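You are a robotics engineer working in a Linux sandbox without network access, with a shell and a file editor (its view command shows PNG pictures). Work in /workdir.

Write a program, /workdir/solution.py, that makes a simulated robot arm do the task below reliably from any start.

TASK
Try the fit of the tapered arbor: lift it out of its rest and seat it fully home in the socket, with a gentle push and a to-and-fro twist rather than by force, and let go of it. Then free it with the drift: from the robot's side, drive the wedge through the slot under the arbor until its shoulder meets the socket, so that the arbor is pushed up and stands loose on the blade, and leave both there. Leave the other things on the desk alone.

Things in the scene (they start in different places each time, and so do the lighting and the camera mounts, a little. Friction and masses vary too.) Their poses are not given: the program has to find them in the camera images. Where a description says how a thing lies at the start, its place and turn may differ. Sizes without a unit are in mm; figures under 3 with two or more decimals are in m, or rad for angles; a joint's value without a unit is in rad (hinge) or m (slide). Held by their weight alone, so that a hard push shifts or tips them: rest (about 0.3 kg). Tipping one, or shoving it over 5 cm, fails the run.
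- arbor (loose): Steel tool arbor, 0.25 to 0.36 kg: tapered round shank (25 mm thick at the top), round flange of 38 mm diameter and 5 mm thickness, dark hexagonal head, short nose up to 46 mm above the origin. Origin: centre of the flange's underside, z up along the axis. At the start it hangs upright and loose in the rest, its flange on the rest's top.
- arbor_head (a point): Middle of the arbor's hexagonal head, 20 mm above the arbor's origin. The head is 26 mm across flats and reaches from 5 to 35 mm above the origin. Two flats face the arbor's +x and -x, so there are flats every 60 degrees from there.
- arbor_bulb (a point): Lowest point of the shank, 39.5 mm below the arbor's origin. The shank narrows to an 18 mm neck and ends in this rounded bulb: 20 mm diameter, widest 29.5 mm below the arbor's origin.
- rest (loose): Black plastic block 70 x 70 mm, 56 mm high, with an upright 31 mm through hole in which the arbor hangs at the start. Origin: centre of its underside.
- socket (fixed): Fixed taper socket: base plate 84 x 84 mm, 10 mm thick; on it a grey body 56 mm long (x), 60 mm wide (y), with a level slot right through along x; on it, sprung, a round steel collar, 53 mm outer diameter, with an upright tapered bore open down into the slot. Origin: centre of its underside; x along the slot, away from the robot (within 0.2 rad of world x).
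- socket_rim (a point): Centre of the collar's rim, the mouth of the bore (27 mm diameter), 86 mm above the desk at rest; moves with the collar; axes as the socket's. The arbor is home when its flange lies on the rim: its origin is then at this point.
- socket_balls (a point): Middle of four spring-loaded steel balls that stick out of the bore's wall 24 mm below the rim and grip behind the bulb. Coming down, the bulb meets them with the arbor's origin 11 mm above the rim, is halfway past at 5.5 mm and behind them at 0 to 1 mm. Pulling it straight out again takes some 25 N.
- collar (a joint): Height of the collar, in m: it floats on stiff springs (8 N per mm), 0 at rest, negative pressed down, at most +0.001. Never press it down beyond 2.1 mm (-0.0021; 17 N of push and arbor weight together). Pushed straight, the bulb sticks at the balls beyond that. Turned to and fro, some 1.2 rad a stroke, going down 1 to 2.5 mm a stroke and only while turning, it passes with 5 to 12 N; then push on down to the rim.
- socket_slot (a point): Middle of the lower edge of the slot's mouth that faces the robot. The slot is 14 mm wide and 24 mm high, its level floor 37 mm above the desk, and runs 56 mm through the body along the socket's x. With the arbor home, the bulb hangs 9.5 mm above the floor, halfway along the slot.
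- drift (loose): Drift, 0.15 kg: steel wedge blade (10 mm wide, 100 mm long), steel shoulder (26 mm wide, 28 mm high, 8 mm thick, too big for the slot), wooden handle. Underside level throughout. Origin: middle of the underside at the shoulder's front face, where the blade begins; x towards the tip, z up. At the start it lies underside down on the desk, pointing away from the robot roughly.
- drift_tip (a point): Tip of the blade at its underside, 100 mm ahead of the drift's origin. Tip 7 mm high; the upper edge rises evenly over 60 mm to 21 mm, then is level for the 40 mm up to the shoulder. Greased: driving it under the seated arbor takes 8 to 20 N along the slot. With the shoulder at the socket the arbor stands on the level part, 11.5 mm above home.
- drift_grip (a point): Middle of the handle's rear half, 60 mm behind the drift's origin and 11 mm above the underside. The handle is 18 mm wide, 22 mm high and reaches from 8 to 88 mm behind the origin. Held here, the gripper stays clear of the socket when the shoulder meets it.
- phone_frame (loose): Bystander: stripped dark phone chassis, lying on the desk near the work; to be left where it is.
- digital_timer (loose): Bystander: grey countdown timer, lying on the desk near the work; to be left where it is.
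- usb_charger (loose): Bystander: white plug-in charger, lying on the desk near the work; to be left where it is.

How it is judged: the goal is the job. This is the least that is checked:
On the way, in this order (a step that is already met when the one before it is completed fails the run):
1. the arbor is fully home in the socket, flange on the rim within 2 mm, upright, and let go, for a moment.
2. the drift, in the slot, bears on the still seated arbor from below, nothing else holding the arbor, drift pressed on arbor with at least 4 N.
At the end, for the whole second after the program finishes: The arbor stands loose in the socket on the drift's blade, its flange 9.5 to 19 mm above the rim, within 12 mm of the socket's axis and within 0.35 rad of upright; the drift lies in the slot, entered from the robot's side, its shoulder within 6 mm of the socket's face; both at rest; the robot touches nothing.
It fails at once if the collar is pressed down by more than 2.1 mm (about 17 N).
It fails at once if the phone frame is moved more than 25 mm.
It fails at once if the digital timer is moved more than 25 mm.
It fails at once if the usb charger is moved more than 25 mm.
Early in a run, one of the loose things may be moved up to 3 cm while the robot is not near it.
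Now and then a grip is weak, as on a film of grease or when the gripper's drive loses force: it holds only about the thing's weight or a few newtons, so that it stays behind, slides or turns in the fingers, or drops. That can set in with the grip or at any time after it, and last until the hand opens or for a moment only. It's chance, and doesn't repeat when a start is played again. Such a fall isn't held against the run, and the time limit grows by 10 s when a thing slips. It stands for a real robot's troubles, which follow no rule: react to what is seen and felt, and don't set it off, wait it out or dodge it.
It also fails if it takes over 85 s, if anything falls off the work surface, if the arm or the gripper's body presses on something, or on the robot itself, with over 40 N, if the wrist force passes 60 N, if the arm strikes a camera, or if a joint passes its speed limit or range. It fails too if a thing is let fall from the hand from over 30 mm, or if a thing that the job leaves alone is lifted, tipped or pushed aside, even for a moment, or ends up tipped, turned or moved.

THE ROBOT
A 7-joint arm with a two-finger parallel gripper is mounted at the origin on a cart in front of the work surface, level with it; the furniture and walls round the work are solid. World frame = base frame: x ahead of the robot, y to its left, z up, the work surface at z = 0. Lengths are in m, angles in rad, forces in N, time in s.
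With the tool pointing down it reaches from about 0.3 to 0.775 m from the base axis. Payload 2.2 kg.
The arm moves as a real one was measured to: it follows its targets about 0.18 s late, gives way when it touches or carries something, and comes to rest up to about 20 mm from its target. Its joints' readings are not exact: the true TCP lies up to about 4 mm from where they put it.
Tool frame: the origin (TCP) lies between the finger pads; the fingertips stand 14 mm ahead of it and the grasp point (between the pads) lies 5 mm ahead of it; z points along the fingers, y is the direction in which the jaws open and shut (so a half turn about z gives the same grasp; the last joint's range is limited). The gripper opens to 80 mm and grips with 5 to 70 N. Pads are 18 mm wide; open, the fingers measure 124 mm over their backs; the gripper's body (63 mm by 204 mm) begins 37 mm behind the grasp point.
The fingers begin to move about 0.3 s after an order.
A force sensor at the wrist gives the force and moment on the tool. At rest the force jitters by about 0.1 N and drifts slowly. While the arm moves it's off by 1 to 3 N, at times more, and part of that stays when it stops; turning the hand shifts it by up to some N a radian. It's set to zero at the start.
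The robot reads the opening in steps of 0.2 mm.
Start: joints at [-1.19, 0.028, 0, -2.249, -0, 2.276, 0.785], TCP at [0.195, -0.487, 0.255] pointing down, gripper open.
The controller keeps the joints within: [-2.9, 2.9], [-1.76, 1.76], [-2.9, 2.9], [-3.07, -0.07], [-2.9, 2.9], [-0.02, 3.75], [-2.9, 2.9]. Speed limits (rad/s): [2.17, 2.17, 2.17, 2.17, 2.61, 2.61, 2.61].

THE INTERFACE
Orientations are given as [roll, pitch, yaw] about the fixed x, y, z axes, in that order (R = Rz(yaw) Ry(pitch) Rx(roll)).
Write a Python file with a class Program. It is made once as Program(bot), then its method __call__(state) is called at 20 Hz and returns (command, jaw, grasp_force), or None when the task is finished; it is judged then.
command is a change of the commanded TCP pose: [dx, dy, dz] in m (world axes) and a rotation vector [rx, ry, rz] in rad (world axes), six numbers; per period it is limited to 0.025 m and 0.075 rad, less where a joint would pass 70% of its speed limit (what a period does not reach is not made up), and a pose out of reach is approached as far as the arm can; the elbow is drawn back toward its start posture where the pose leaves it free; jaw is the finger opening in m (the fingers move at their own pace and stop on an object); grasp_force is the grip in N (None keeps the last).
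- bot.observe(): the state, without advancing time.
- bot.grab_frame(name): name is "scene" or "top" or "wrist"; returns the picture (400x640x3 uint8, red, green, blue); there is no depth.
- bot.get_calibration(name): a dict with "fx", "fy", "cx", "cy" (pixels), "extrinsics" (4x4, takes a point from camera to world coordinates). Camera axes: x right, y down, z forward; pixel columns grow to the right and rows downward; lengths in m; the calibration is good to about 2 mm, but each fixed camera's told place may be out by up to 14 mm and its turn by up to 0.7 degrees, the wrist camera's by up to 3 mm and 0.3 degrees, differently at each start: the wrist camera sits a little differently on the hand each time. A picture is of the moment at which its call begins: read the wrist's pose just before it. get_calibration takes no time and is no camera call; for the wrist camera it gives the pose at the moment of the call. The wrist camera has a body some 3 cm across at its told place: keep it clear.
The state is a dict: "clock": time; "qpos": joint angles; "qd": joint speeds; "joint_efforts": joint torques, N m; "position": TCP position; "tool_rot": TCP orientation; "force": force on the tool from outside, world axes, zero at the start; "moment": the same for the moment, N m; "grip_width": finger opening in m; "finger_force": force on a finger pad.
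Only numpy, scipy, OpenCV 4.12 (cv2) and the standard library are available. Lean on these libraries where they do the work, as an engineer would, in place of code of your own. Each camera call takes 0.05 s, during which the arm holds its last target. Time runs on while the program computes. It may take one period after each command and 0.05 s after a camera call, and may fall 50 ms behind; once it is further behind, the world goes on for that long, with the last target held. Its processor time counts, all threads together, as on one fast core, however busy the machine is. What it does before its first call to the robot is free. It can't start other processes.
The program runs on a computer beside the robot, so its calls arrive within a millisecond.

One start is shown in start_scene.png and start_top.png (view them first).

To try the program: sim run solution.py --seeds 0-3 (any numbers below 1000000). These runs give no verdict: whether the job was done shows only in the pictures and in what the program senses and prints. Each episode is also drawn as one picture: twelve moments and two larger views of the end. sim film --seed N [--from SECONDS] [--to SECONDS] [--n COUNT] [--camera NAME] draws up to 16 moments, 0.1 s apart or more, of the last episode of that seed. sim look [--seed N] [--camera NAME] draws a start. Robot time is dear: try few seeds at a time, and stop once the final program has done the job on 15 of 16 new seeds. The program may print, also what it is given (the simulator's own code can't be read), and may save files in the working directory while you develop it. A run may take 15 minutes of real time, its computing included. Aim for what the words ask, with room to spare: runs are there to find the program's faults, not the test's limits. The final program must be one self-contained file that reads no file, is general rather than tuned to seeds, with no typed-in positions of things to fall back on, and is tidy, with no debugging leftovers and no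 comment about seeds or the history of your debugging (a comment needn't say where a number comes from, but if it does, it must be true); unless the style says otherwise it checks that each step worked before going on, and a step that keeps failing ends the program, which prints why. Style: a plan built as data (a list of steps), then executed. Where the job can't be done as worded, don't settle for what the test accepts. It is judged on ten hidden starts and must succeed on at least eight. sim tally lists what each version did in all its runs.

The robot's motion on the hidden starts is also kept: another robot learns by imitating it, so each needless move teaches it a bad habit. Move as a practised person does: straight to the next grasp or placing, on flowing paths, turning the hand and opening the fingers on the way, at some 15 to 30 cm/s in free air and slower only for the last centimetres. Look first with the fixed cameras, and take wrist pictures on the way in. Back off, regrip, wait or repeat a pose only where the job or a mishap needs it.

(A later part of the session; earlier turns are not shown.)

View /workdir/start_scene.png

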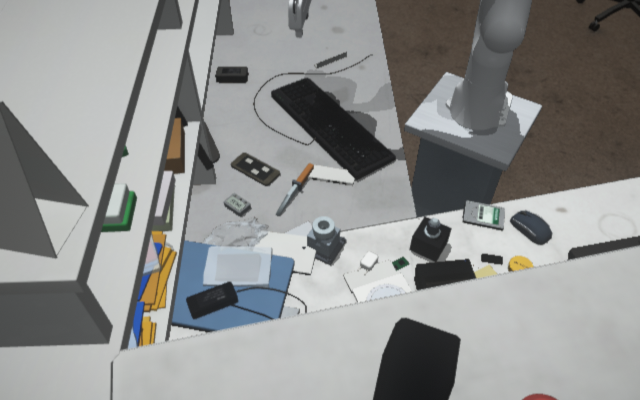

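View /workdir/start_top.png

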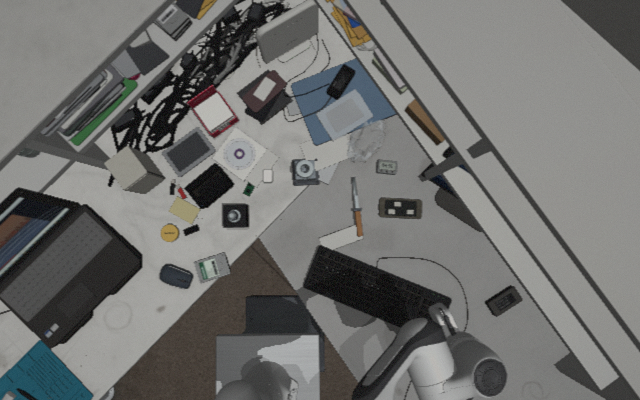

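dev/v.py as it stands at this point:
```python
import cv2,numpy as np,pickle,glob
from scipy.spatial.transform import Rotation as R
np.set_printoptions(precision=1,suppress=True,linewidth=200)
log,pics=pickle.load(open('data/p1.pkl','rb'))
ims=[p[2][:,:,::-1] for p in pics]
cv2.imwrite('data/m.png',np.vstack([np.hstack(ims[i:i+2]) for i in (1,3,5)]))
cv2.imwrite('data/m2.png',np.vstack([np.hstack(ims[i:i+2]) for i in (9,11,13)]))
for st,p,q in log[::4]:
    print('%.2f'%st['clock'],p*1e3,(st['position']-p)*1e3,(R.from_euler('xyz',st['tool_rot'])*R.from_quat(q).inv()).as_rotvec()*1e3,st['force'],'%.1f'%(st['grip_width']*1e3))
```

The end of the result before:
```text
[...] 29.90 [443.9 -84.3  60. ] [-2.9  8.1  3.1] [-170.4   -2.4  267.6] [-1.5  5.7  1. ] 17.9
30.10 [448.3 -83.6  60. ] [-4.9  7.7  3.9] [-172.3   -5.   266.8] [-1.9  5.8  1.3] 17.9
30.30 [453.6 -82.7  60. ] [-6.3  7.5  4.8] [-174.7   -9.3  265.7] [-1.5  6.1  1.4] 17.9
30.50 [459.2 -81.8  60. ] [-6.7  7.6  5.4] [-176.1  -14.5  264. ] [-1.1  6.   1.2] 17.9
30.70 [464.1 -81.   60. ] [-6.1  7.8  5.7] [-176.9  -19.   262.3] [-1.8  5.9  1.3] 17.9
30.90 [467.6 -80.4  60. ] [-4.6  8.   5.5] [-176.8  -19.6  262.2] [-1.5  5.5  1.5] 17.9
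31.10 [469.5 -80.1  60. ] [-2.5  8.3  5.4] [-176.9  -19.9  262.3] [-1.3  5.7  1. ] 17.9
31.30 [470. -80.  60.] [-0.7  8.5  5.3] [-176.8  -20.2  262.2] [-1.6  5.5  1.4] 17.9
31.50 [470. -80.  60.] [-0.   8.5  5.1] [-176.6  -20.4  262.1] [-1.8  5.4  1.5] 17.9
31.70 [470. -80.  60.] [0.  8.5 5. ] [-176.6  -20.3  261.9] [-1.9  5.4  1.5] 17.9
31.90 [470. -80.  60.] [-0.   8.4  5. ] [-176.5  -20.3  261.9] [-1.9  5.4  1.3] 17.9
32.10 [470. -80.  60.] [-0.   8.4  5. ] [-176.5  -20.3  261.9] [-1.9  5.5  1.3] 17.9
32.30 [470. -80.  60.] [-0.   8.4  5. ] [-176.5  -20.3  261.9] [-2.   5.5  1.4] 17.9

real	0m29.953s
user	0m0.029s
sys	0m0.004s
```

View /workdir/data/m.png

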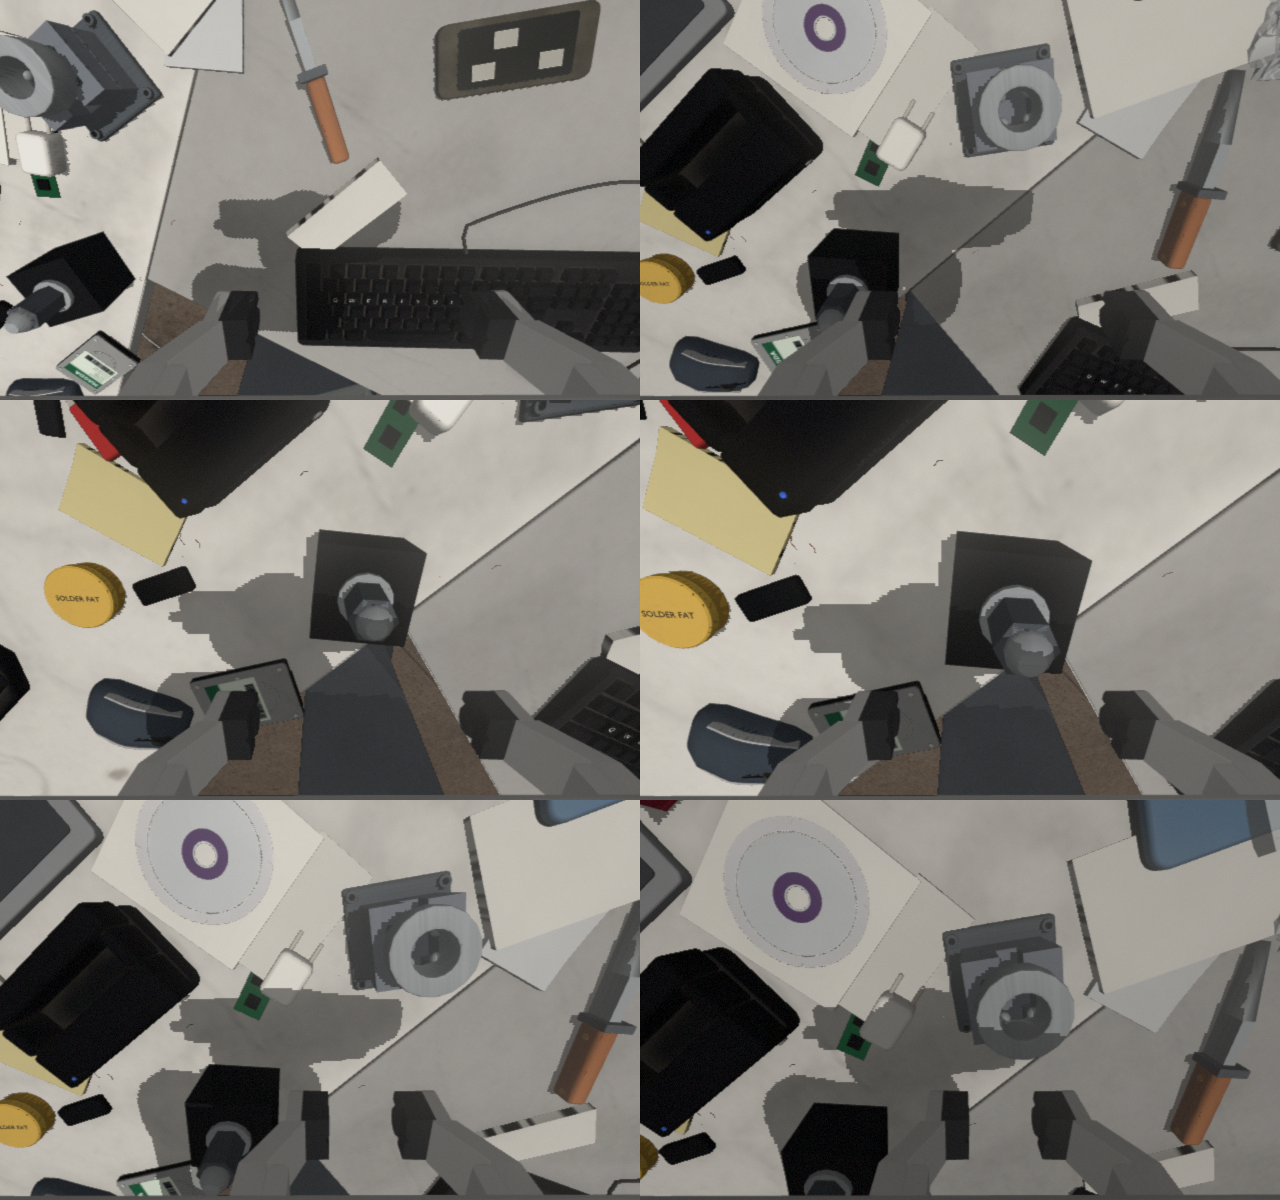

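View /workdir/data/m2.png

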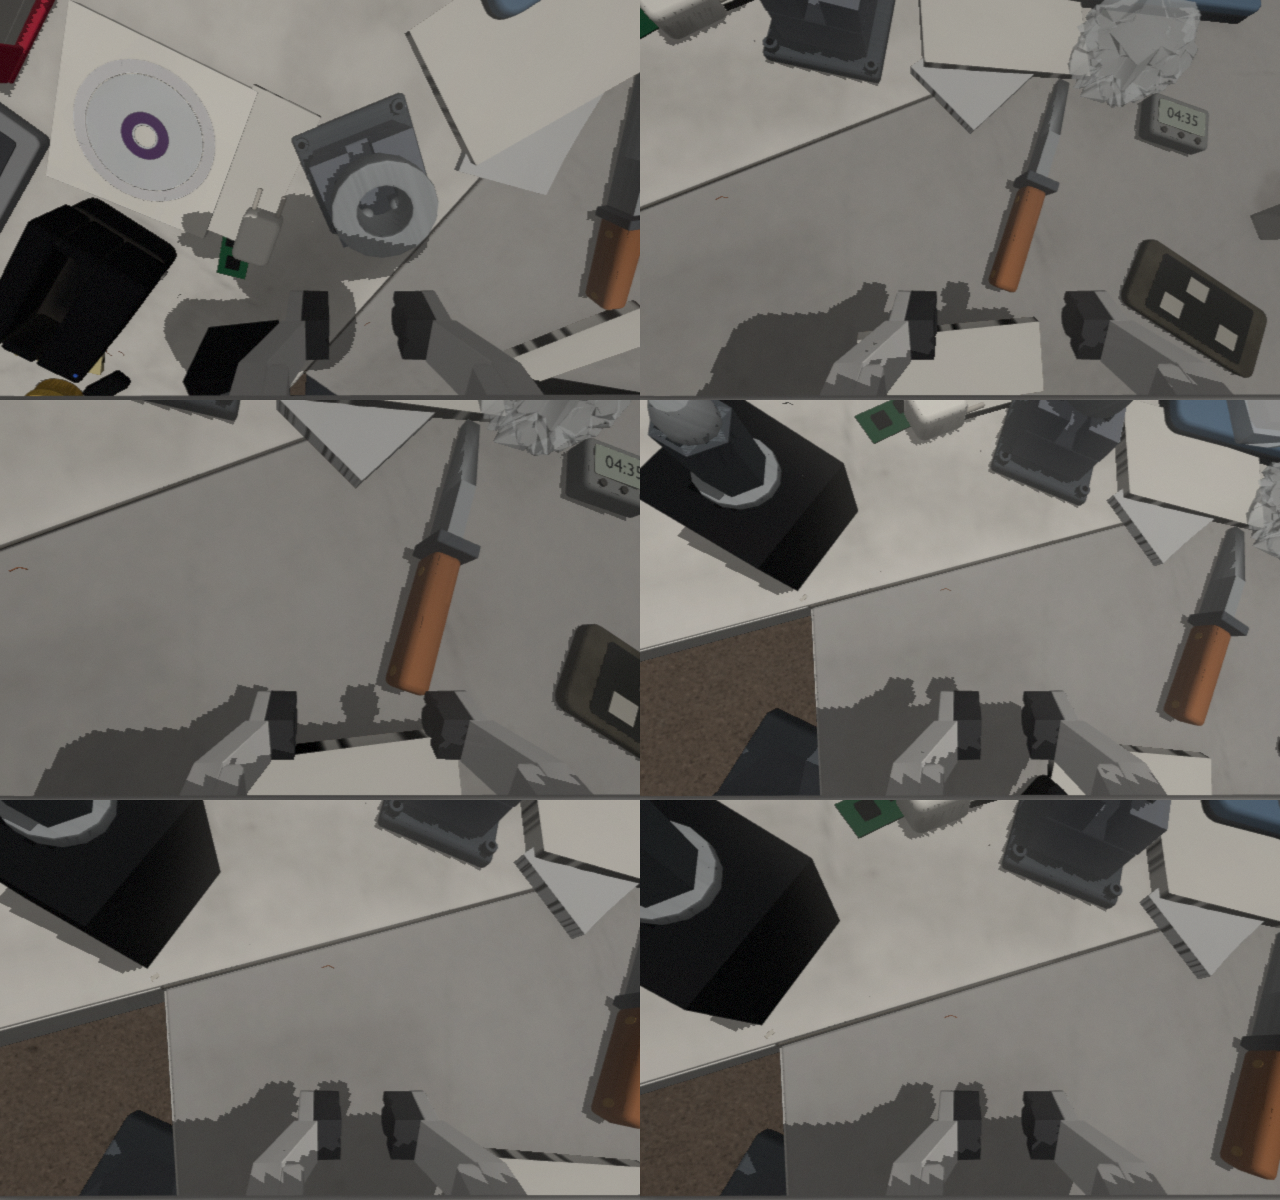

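```bash
cd /workdir; cat > dev/v.py <<'E'
import cv2,numpy as np,pickle,glob
log,pics=pickle.load(open('data/p1.pkl','rb'))
def crop(i,u,v,w=160,h=130,s=4,g=.7):
    im=pics[i][2][:,:,::-1]; u=min(max(u-w//2,0),640-w); v=min(max(v-h//2,0),400-h)
    c=cv2.resize(im[v:v+h,u:u+w],None,fx=s,fy=s,interpolation=cv2.INTER_CUBIC)
    return (255*(c/255.)**g).astype(np.uint8)
cv2.imwrite('data/m.png',np.vstack([np.hstack([crop(1,80,70),crop(5,410,140)]),np.hstack([crop(4,380,220),crop(3,365,190)]),np.hstack([crop(6,365,185),crop(14,420,60)])]))
cv2.imwrite('data/m2.png',np.vstack([np.hstack([crop(11,440,80),crop(11,430,210)]),np.hstack([crop(4,230,330),crop(4,500,330)]),np.hstack([crop(6,360,330),crop(14,360,330)])]))
E
python3 dev/v.py
```

View /workdir/data/m.png

View /workdir/data/m2.png

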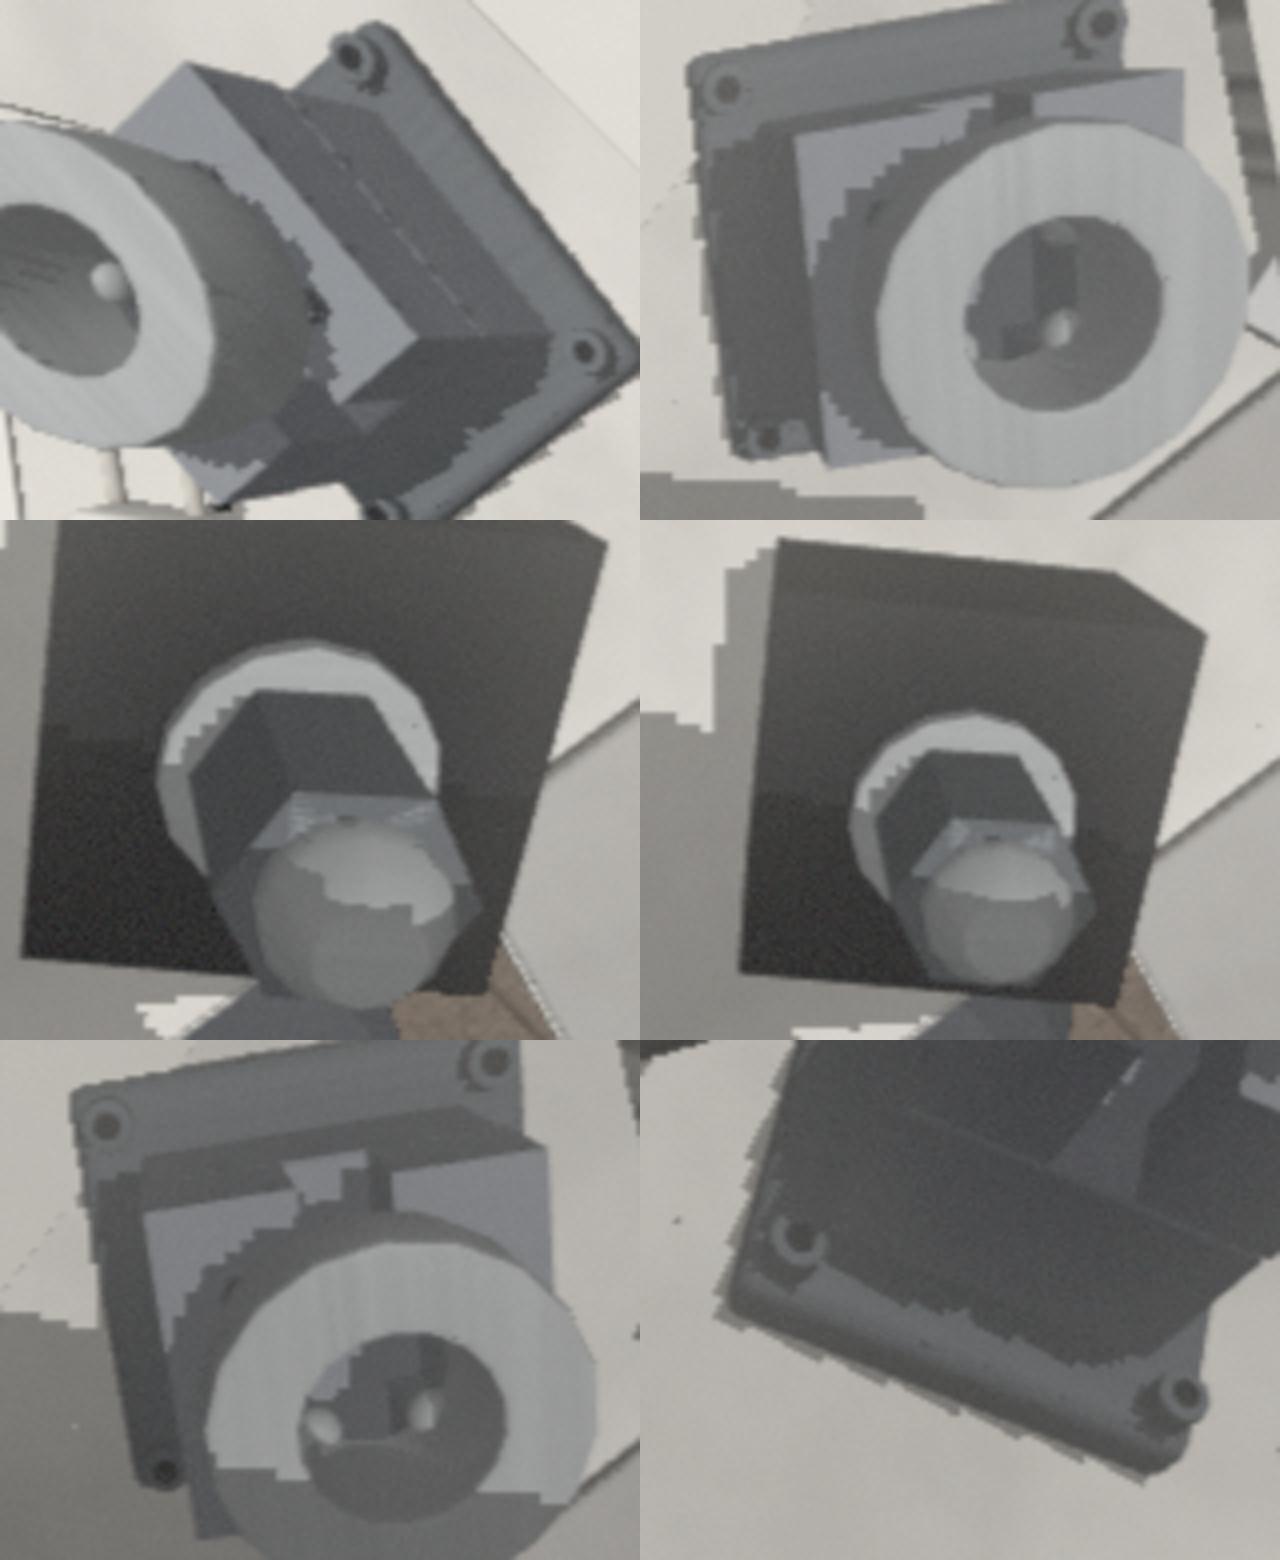

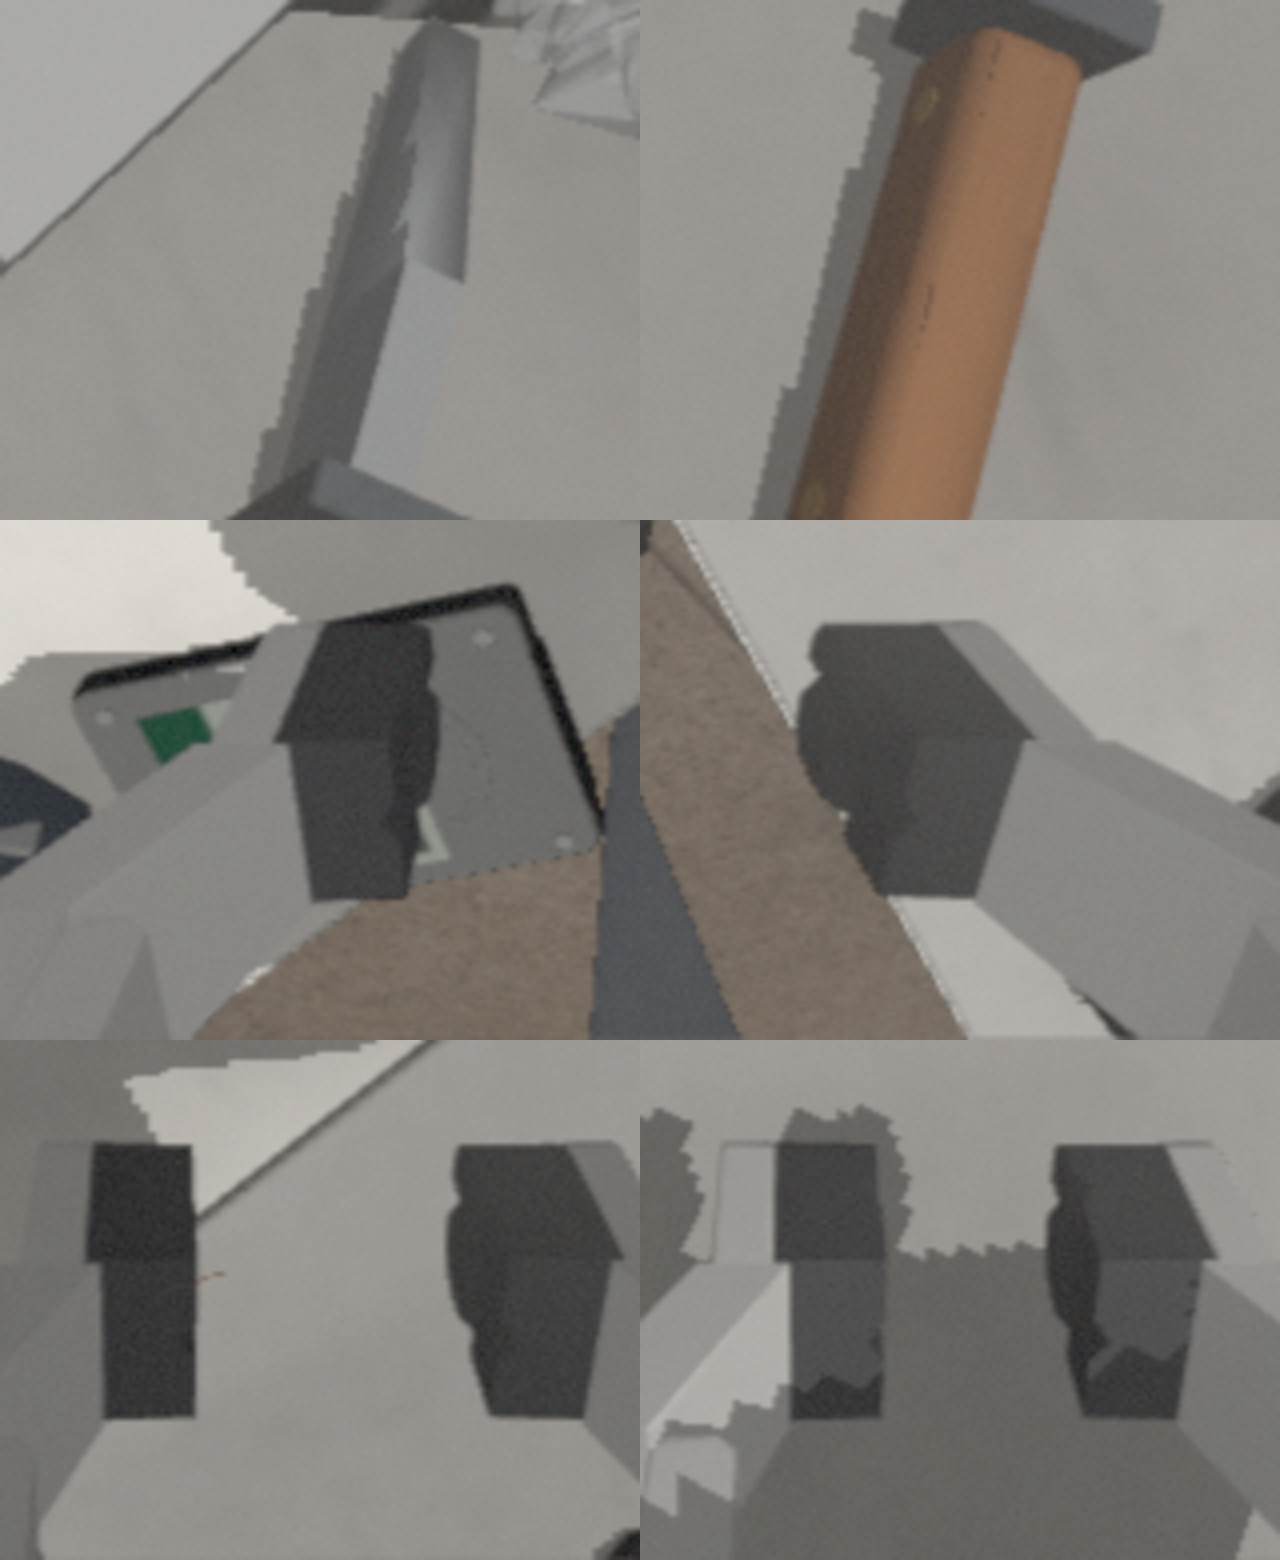

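```bash
cd /workdir; cat > dev/vis.py <<'E'
import itertools
from collections import deque
from dataclasses import dataclass
from typing import Callable

import cv2
import numpy as np
from scipy.optimize import least_squares
from scipy.spatial import ConvexHull
from scipy.spatial.transform import Rotation

cv2.setNumThreads(1)
MM = 1e-3

# ---------------------------------------------------------------- geometry
# A pose is [x, y, z, roll, pitch, yaw].


def pose(x=0.0, y=0.0, z=0.0, roll=0.0, pitch=0.0, yaw=0.0):
    return np.array([x, y, z, roll, pitch, yaw], float)


def matrix(p):
    m = np.eye(4)
    m[:3, :3] = Rotation.from_euler("xyz", p[3:]).as_matrix()
    m[:3, 3] = p[:3]
    return m


def pose_of(m):
    return np.r_[m[:3, 3], Rotation.from_matrix(m[:3, :3]).as_euler("xyz")]


def transform(m, points):
    return points @ m[:3, :3].T + m[:3, 3]


def wrap(angle, period=2 * np.pi):
    return (angle + period / 2) % period - period / 2


def box(xs, ys, zs, rounding=0.0):
    """Points (mm) whose hull is a box, with rounded edges if asked."""
    corners = np.array(list(itertools.product(xs, ys, zs)), float)
    if not rounding:
        return corners
    arc = np.linspace(0, np.pi / 2, 5)
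    octant = np.array([(np.cos(a) * np.cos(b), np.sin(a) * np.cos(b), np.sin(b)) for a in arc for b in arc])
    outward = np.sign(corners - corners.mean(0))
    return (corners[:, None] + rounding * outward[:, None] * (octant - 1)).reshape(-1, 3)


def ring(radius, z, sides=24, phase=0.0, centre=(0, 0)):
    a = phase + np.arange(sides) * 2 * np.pi / sides
    return np.c_[centre[0] + radius * np.cos(a), centre[1] + radius * np.sin(a), np.full(sides, z)]


def turned(*profile, **shape):
    """Points (mm) of a solid of revolution with the given (radius, z) profile."""
    return np.vstack([ring(r, z, **shape) for r, z in profile])


class Shape:
    """A union of convex solids, plus closed outlines on their faces; given in mm."""

    def __init__(self, solids, outlines=()):
        self.planes, ends, normals = [], [], []
        for points in solids:
            hull = ConvexHull(np.asarray(points) * MM)
            self.planes.append(np.unique(hull.equations.round(6), axis=0))
            for face, (corners, neighbours) in enumerate(zip(hull.simplices, hull.neighbors)):
                for k, other in enumerate(neighbours):
                    pair = hull.equations[[face, other], :3]
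                    if other > face and pair[0] @ pair[1] < 0.9999:
                        ends.append(hull.points[np.delete(corners, k)])
                        normals.append(pair)
        for loop in outlines:
            for edge in zip(loop * MM, np.roll(loop, 1, axis=0) * MM):
                ends.append(edge)
                normals.append([(0, 0, 1), (0, 0, -1)])
        self.ends, self.normals = np.array(ends), np.array(normals)
        self.crease = (self.normals[:, 0] * self.normals[:, 1]).sum(1) < 0.7

    def hides(self, eye, points):
        """Which of the points lie behind or inside the shape, seen from the eye."""
        hidden = np.zeros(len(points), bool)
        for planes in self.planes:
            outside = planes[:, :3] @ eye + planes[:, 3] + 0.25 * MM
            rate = (points - eye) @ planes[:, :3].T
            cross = -outside / np.where(rate == 0, 1e-12, rate)
            enter = np.where(rate < 0, cross, 0).max(1)
            leave = np.where(rate >= 0, cross, 1).min(1)
            hidden |= enter < np.minimum(leave, 1)
        return hidden

    def edge_points(self, eye, count):
        """Points along the creases and contours that show from the eye, with their directions."""
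        front = np.einsum("ekj,ej->ek", self.normals, eye - self.ends[:, 0]) > 0
        ends = self.ends[(front[:, 0] != front[:, 1]) | (front[:, 0] & self.crease)]
        span, ray = ends[:, 1] - ends[:, 0], ends.mean(1) - eye
        length = np.linalg.norm(np.cross(span, ray), axis=1) / (ray * ray).sum(1) + 1e-9
        total = np.cumsum(length)
        at = (np.arange(count) + 0.5) / count * total[-1]
        edge = np.searchsorted(total, at)
        points = ends[edge, 1] - span[edge] * ((total[edge] - at) / length[edge])[:, None]
        along = span[edge] / np.linalg.norm(span[edge], axis=1, keepdims=True)
        shown = ~self.hides(eye, points)
        return points[shown], along[shown]


HEX_CORNER = 13 / np.cos(np.pi / 6)
REST = Shape([box((-35, 35), (-35, 35), (0, 56)), turned((19, 56), (19, 61))])
ARBOR = Shape([turned((18.9, 0), (18.9, 5)),
               turned((HEX_CORNER, 5), (HEX_CORNER, 35), sides=6, phase=np.pi / 6),
               turned((11, 35), (7, 46))])
SOCKET = Shape([box((-42, 42), (-42, 42), (0, 10), 2.5), box((-28, 28), (-30, 30), (10, 37)),
                box((-28, 28), (7, 30), (37, 61)), box((-28, 28), (-30, -7), (37, 61)),
                turned((26.3, 62), (26.3, 86))],
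               [ring(13.6, 86)])
DRIFT = Shape([box((-8, 0), (-13, 13), (0, 28)), box((-88, -8), (-9, 9), (0, 22), 3),
               np.vstack([box((0, 40), (-5, 5), (0, 21)), box((100,), (-5, 5), (0, 7))])])

# ---------------------------------------------------------------- vision


@dataclass
class Fit:
    pose: np.ndarray
    support: float  # share of the shape's visible edges that the picture confirms
    points: int


class View:
    """One picture with its calibration."""

    def __init__(self, image, calibration, occluders=()):
        self.image = image
        self.focal = np.array([calibration["fx"], calibration["fy"]])
        self.centre = np.array([calibration["cx"], calibration["cy"]])
        self.camera = np.array(calibration["extrinsics"], float)
        self.occluders = list(occluders)  # (shape, 4x4 placing) pairs
        self.smooth = cv2.GaussianBlur(image.astype(np.float32), (0, 0), 0.6)

    def project(self, points):
        local = (points - self.camera[:3, 3]) @ self.camera[:3, :3]
        return local[..., :2] / np.maximum(local[..., 2:], 1e-3) * self.focal + self.centre

    def on_plane(self, pixels, z):
        rays = np.c_[(pixels - self.centre) / self.focal, np.ones(len(pixels))] @ self.camera[:3, :3].T
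        return self.camera[:3, 3] + rays * ((z - self.camera[2, 3]) / rays[:, 2:])

    def edges(self, shape, at, count):
        """The shape's edge points in view (own frame), their pixels and their normals in the picture."""
        placing, eye = matrix(at), self.camera[:3, 3]
        points, along = shape.edge_points(transform(np.linalg.inv(placing), eye), count)
        world = transform(placing, points)
        pixels = self.project(world)
        tangent = self.project(transform(placing, points + along * MM)) - pixels
        normals = tangent[:, ::-1] * (1, -1) / (np.linalg.norm(tangent, axis=1, keepdims=True) + 1e-9)
        shown = np.all((pixels > 8) & (pixels < np.array(self.image.shape[1::-1]) - 8), axis=1)
        for other, where in self.occluders:
            back = np.linalg.inv(where)
            shown &= ~other.hides(transform(back, eye), transform(back, world))
        return points[shown], pixels[shown], normals[shown]

    def search(self, shape, guess, reach, step, yaws=(0.0,)):
        """The best match on a level grid of places and turns round the guess."""
        blur = np.clip(0.4 * step * self.focal[0] / np.linalg.norm(guess[:3] - self.camera[:3, 3]), 0.6, 4)
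        grey = cv2.GaussianBlur(np.log(self.smooth[..., 2] * 0.6 + self.smooth[..., 1] * 0.4 + 25), (0, 0), blur)
        slope = cv2.merge([cv2.Sobel(grey, cv2.CV_32F, 1, 0), cv2.Sobel(grey, cv2.CV_32F, 0, 1)])
        slope /= (cv2.magnitude(slope[..., 0], slope[..., 1]) + 0.4 / blur)[..., None]
        line = np.arange(-reach, reach + step / 2, step)
        shifts = np.array(list(itertools.product(line, line, [0.0])))
        best, found = -np.inf, guess
        for yaw in yaws:
            at = guess + pose(yaw=yaw)
            points, _, normals = self.edges(shape, at, 160)
            if len(points) < 12:
                continue
            pixels = self.project(transform(matrix(at), points) + shifts[:, None]).astype(np.float32)
            seen = cv2.remap(slope, pixels, None, cv2.INTER_LINEAR)
            across = np.abs(seen[..., 0] * normals[:, 0] + seen[..., 1] * normals[:, 1])
            lengthwise = np.abs(seen[..., 0] * normals[:, 1] - seen[..., 1] * normals[:, 0])
            score = (across - 0.6 * lengthwise).mean(1)
            if score.max() > best:
                best, found = score.max(), at + pose(*shifts[score.argmax()])
        return found

    def nearest_edges(self, pixels, normals, reach):
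        """How far along its normal each pixel's edge lies in the picture, and how clear (0..1) it is."""
        offsets = np.arange(-reach - 1, reach + 1.01, 0.5)
        lines = pixels[:, None] + offsets[:, None] * normals[:, None]
        sideways = normals[:, None, ::-1] * (1.2, -1.2)
        profile = sum(cv2.remap(self.smooth, (lines + k * sideways).astype(np.float32), None, cv2.INTER_LINEAR)
                      for k in (-1, 0, 1)) / 3
        slope = np.linalg.norm(profile[:, 2:] - profile[:, :-2], axis=2) / np.sqrt(3)
        before, mid, after = slope[:, :-2], slope[:, 1:-1], slope[:, 2:]
        clear = np.where((mid >= before) & (mid > after), mid ** 2 / (mid ** 2 + 16), 0)
        pick = np.arange(len(pixels)), (clear * mid ** 0.3 / (1 + (offsets[2:-2] / reach) ** 2)).argmax(1)
        curve = np.minimum(before[pick] - 2 * mid[pick] + after[pick], -1e-6)
        between = np.clip(0.5 * (before[pick] - after[pick]) / curve, -0.5, 0.5)
        return offsets[2:-2][pick[1]] + 0.5 * between, clear[pick]

    def fit(self, shape, guess, sigma, reaches=(6, 3, 2), count=420):
        """Draw the shape's edges onto the picture's; sigma says how free each part of the pose is."""
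        free = np.flatnonzero(sigma)
        basis = np.diag(sigma)[:, free]
        change = np.zeros(len(free))
        points, _, normals = self.edges(shape, guess, count)
        if len(points) < 20:
            return Fit(guess, 0.0, len(points))

        def pixels_at(c):
            return self.project(transform(matrix(guess + basis @ c), points))

        for reach in reaches:
            pixels = pixels_at(change)
            shift, clear = self.nearest_edges(pixels, normals, reach)
            rates = np.array([((pixels_at(change + 0.01 * e) - pixels) * normals).sum(1) / 0.01
                              for e in np.eye(len(free))]).T
            goal, scale = shift + rates @ change, reach / 4
            for _ in range(8):
                miss = (goal - rates @ change) / scale
                weight = np.sqrt(clear / (1 + miss ** 2)) / (3 * scale)
                change = np.linalg.lstsq(np.vstack([rates * weight[:, None], np.eye(len(free))]),
                                         np.r_[goal * weight, np.zeros(len(free))], rcond=None)[0]
        on_edge = np.abs(goal - rates @ change) < 0.8
        return Fit(guess + basis @ change, float((clear * on_edge).mean()), len(points))
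E
cat > dev/draw.py <<'E'
import cv2,numpy as np
def overlay(v,items,s=4,w=200,h=150,g=.7):
    px=np.vstack([v.edges(sh,p,900)[1] for sh,p in items])
    c=(px.min(0)+px.max(0))/2 if len(px) else np.array([320,200])
    u=int(min(max(c[0]-w//2,0),640-w)); t=int(min(max(c[1]-h//2,0),400-h))
    im=cv2.resize(v.image[t:t+h,u:u+w,::-1],None,fx=s,fy=s,interpolation=cv2.INTER_CUBIC)
    im=(255*(im/255.)**g).astype(np.uint8)
    for q in (px-[u,t]+.5)*s-.5: cv2.circle(im,(int(round(q[0])),int(round(q[1]))),1,(0,255,0),-1)
    return im
def sheet(ims,n,f):
    while len(ims)%n: ims.append(ims[0]*0)
    cv2.imwrite(f,np.vstack([np.hstack(ims[i:i+n]) for i in range(0,len(ims),n)]))
E
cat > dev/t1.py <<'E'
import sys,pickle,time; sys.path.insert(0,'dev')
from vis import *; from draw import *
np.set_printoptions(precision=1,suppress=True,linewidth=200)
log,pics=pickle.load(open('data/p1.pkl','rb'))
ims=[]
def go(n,sh,g,idx,reach,step,yaws,show):
  for i in idx:
    v=View(pics[i][2],pics[i][1]); t=time.process_time()
    p=v.search(sh,g,reach,step,yaws); t1=time.process_time()
    f=v.fit(sh,p,np.array([.01,.01,.005,0,0,.1])); f=v.fit(sh,f.pose,np.array([.01,.01,.005,0,0,.1]),(3,2))
    print(n,i,p*1e3,f.pose*1e3,'%.2f'%f.support,f.points,'%.3f %.3f'%(t1-t,time.process_time()-t1))
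    if i in show: ims.append(overlay(v,[(sh,f.pose)]))
go('sock',SOCKET,pose(.65,-.05,yaw=.17),[1,2,5,6,7,8,9,10,12,14,15],.016,.002,[-.1,0,.1],[2,6,14])
go('rest',REST,pose(.485,.087),[1,2,3,4,12],.04,.004,np.arange(-.75,.8,.15),[])
go('arb',ARBOR,pose(.485,.087,.056),[1,3,4,12],.012,.0015,np.arange(-.5,.55,.13),[4])
go('drift',DRIFT,pose(.555,-.2255,yaw=-.05),[1,2,10,11,12],.016,.002,[-.1,-.05,0,.05,.1],[10,11])
sheet(ims,2,'data/m.png')
E
python3 dev/t1.py
```

View /workdir/data/m.png

```text
sock 1 [658. -56.   0.   0.   0. 270.] [658.9 -56.2  -0.1   0.    0.  278. ] 0.21 266 0.012 0.008
sock 2 [658. -66.   0.   0.   0. 170.] [659.3 -70.7  -1.8   0.    0.  149.5] 0.69 283 0.011 0.007
sock 5 [656. -54.   0.   0.   0. 170.] [656.3 -54.4   4.9   0.    0.  158.5] 0.30 295 0.010 0.008
sock 6 [658. -66.   0.   0.   0.  70.] [658.7 -68.2  -1.2   0.    0.  159.1] 0.52 272 0.009 0.008
sock 7 [656. -54.   0.   0.   0. 170.] [655.3 -54.4  -1.5   0.    0.  157.3] 0.24 297 0.009 0.008
sock 8 [660. -66.   0.   0.   0. 170.] [659.3 -67.9  -1.1   0.    0.  149. ] 0.53 275 0.008 0.007
sock 9 [660. -66.   0.   0.   0. 170.] [659.2 -67.8  -1.2   0.    0.  153. ] 0.52 273 0.009 0.007
sock 10 [664. -62.   0.   0.   0. 170.] [663.7 -62.3   1.9   0.    0.  159.9] 0.39 132 0.006 0.006
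sock 12 [660. -64.   0.   0.   0.  70.] [659.2 -61.7  -0.5   0.    0.  161.1] 0.30 186 0.007 0.006
sock 14 [660. -62.   0.   0.   0. 170.] [659.4 -61.9   0.1   0.    0.  171.8] 0.28 148 0.007 0.006
Traceback (most recent call last):
  File "/workdir/dev/t1.py", line 13, in <module>
    go('sock',SOCKET,pose(.65,-.05,yaw=.17),[1,2,5,6,7,8,9,10,12,14,15],.016,.002,[-.1,0,.1],[2,6,14])
    ~~^^^^^^^^^^^^^^^^^^^^^^^^^^^^^^^^^^^^^^^^^^^^^^^^^^^^^^^^^^^^^^^^^^^^^^^^^^^^^^^^^^^^^^^^^^^^^^^^
  File "/workdir/dev/t1.py", line 8, in go
    v=View(pics[i][2],pics[i][1]); t=time.process_time()
           ~~~~^^^
IndexError: list index out of range
```

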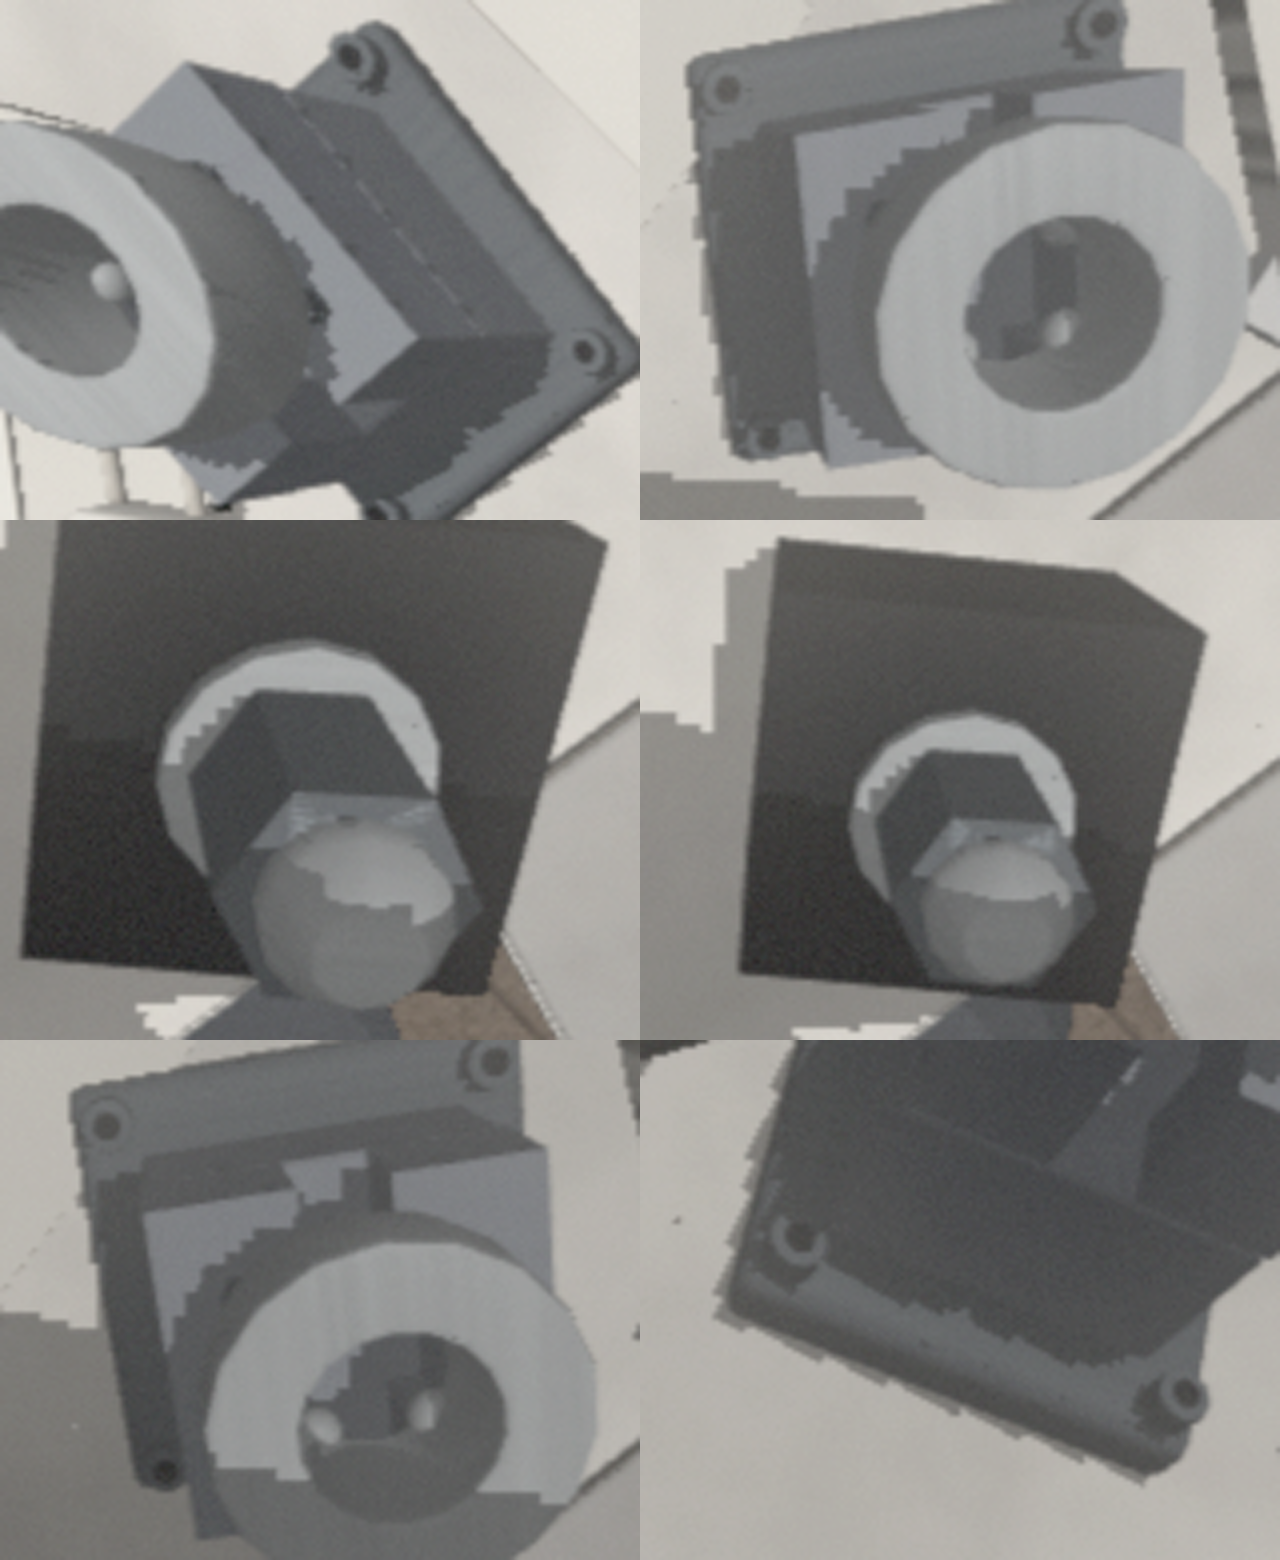

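```bash
cd /workdir; sed -i "s/go('sock',SOCKET,pose(.65,-.05,yaw=.17),\[1,2,5,6,7,8,9,10,12,14,15\],.016,.002/go('sock',SOCKET,pose(.65,-.05,yaw=.17),[1,2,5,6,7,8,9,10,12,14],.03,.002/; s/\[1,3,4,12\],.012,/[1,3,4,12],.027,/; s/\[1,2,10,11,12\],.016/[1,2,10,11,12],.03/" dev/t1.py; python3 dev/t1.py
```

View /workdir/data/m.png

```text
sock 1 [662. -76.   0.   0.   0. 170.] [664.1 -73.1  -3.    0.    0.  147.7] 0.43 275 0.029 0.008
sock 2 [660. -70.   0.   0.   0. 170.] [659.3 -70.7  -1.9   0.    0.  149.6] 0.69 283 0.030 0.008
sock 5 [658. -70.   0.   0.   0. 170.] [658.5 -68.9  -0.1   0.    0.  152.2] 0.50 295 0.025 0.008
sock 6 [660. -68.   0.   0.   0. 170.] [658.7 -68.1  -1.2   0.    0.  159. ] 0.51 273 0.020 0.007
sock 7 [658. -70.   0.   0.   0. 170.] [657.9 -70.3  -1.    0.    0.  149.9] 0.37 300 0.022 0.008
sock 8 [660. -68.   0.   0.   0. 170.] [659.3 -67.9  -1.    0.    0.  148.2] 0.52 275 0.019 0.007
sock 9 [660. -68.   0.   0.   0. 170.] [659.2 -67.8  -1.2   0.    0.  153.1] 0.52 273 0.018 0.007
sock 10 [664. -62.   0.   0.   0. 170.] [663.7 -62.3   1.9   0.    0.  159.9] 0.39 132 0.012 0.006
sock 12 [660. -64.   0.   0.   0.  70.] [659.2 -61.7  -0.5   0.    0.  161.1] 0.30 186 0.014 0.006
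sock 14 [660. -62.   0.   0.   0. 170.] [659.4 -61.9   0.1   0.    0.  171.8] 0.28 148 0.013 0.006
rest 1 [505.  63.   0.   0.   0.   0.] [501.8  71.6  -5.5   0.    0.  -87.5] 0.70 416 0.048 0.008
rest 2 [ 497.   71.    0.    0.    0. -150.] [497.3  72.3  -1.5   0.    0.  -86. ] 0.54 420 0.047 0.008
rest 3 [493.  71.   0.   0.   0.   0.] [494.1  71.6   0.5   0.    0.  -82.1] 0.65 420 0.045 0.007
rest 4 [ 493.   71.    0.    0.    0. -150.] [493.7  72.7   0.5   0.    0.  -79.7] 0.66 420 0.044 0.008
rest 12 [ 497.   79.    0.    0.    0. -150.] [495.8  78.6   2.7   0.    0.  -73.4] 0.59 376 0.043 0.007
arb 1 [503.   64.5  56.    0.    0.   20. ] [502.4  70.5  51.9   0.    0.  -41. ] 0.68 348 0.099 0.008
arb 3 [494.  72.  56.   0.   0.  20.] [493.4  71.7  55.3   0.    0.  -33.4] 0.61 387 0.095 0.008
arb 4 [492.5  72.   56.    0.    0.   20. ] [493.2  72.8  55.7   0.    0.  -36.7] 0.58 372 0.095 0.008
arb 12 [ 497.    79.5   56.     0.     0.  -110. ] [495.8  78.2  58.4   0.    0.  -33.5] 0.54 317 0.074 0.007
drift 1 [ 567.  -253.5    0.     0.     0.     0. ] [ 565.1 -253.8   -3.7    0.     0.    19.2] 0.26 357 0.043 0.008
drift 2 [ 585.  -255.5    0.     0.     0.  -150. ] [ 586.7 -253.6    5.6    0.     0.  -118.4] 0.32 390 0.040 0.008
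drift 10 [ 585.  -249.5    0.     0.     0.   -50. ] [ 588.6 -252.1   -4.6    0.     0.   -77.6] 0.52 371 0.038 0.009
drift 11 [ 585.  -249.5    0.     0.     0.   -50. ] [ 588.1 -253.5   -5.     0.     0.   -77.5] 0.42 362 0.043 0.008
drift 12 [ 585.  -245.5    0.     0.     0.   -50. ] [ 589.3 -252.5   -6.1    0.     0.   -68.6] 0.65 363 0.043 0.008
```

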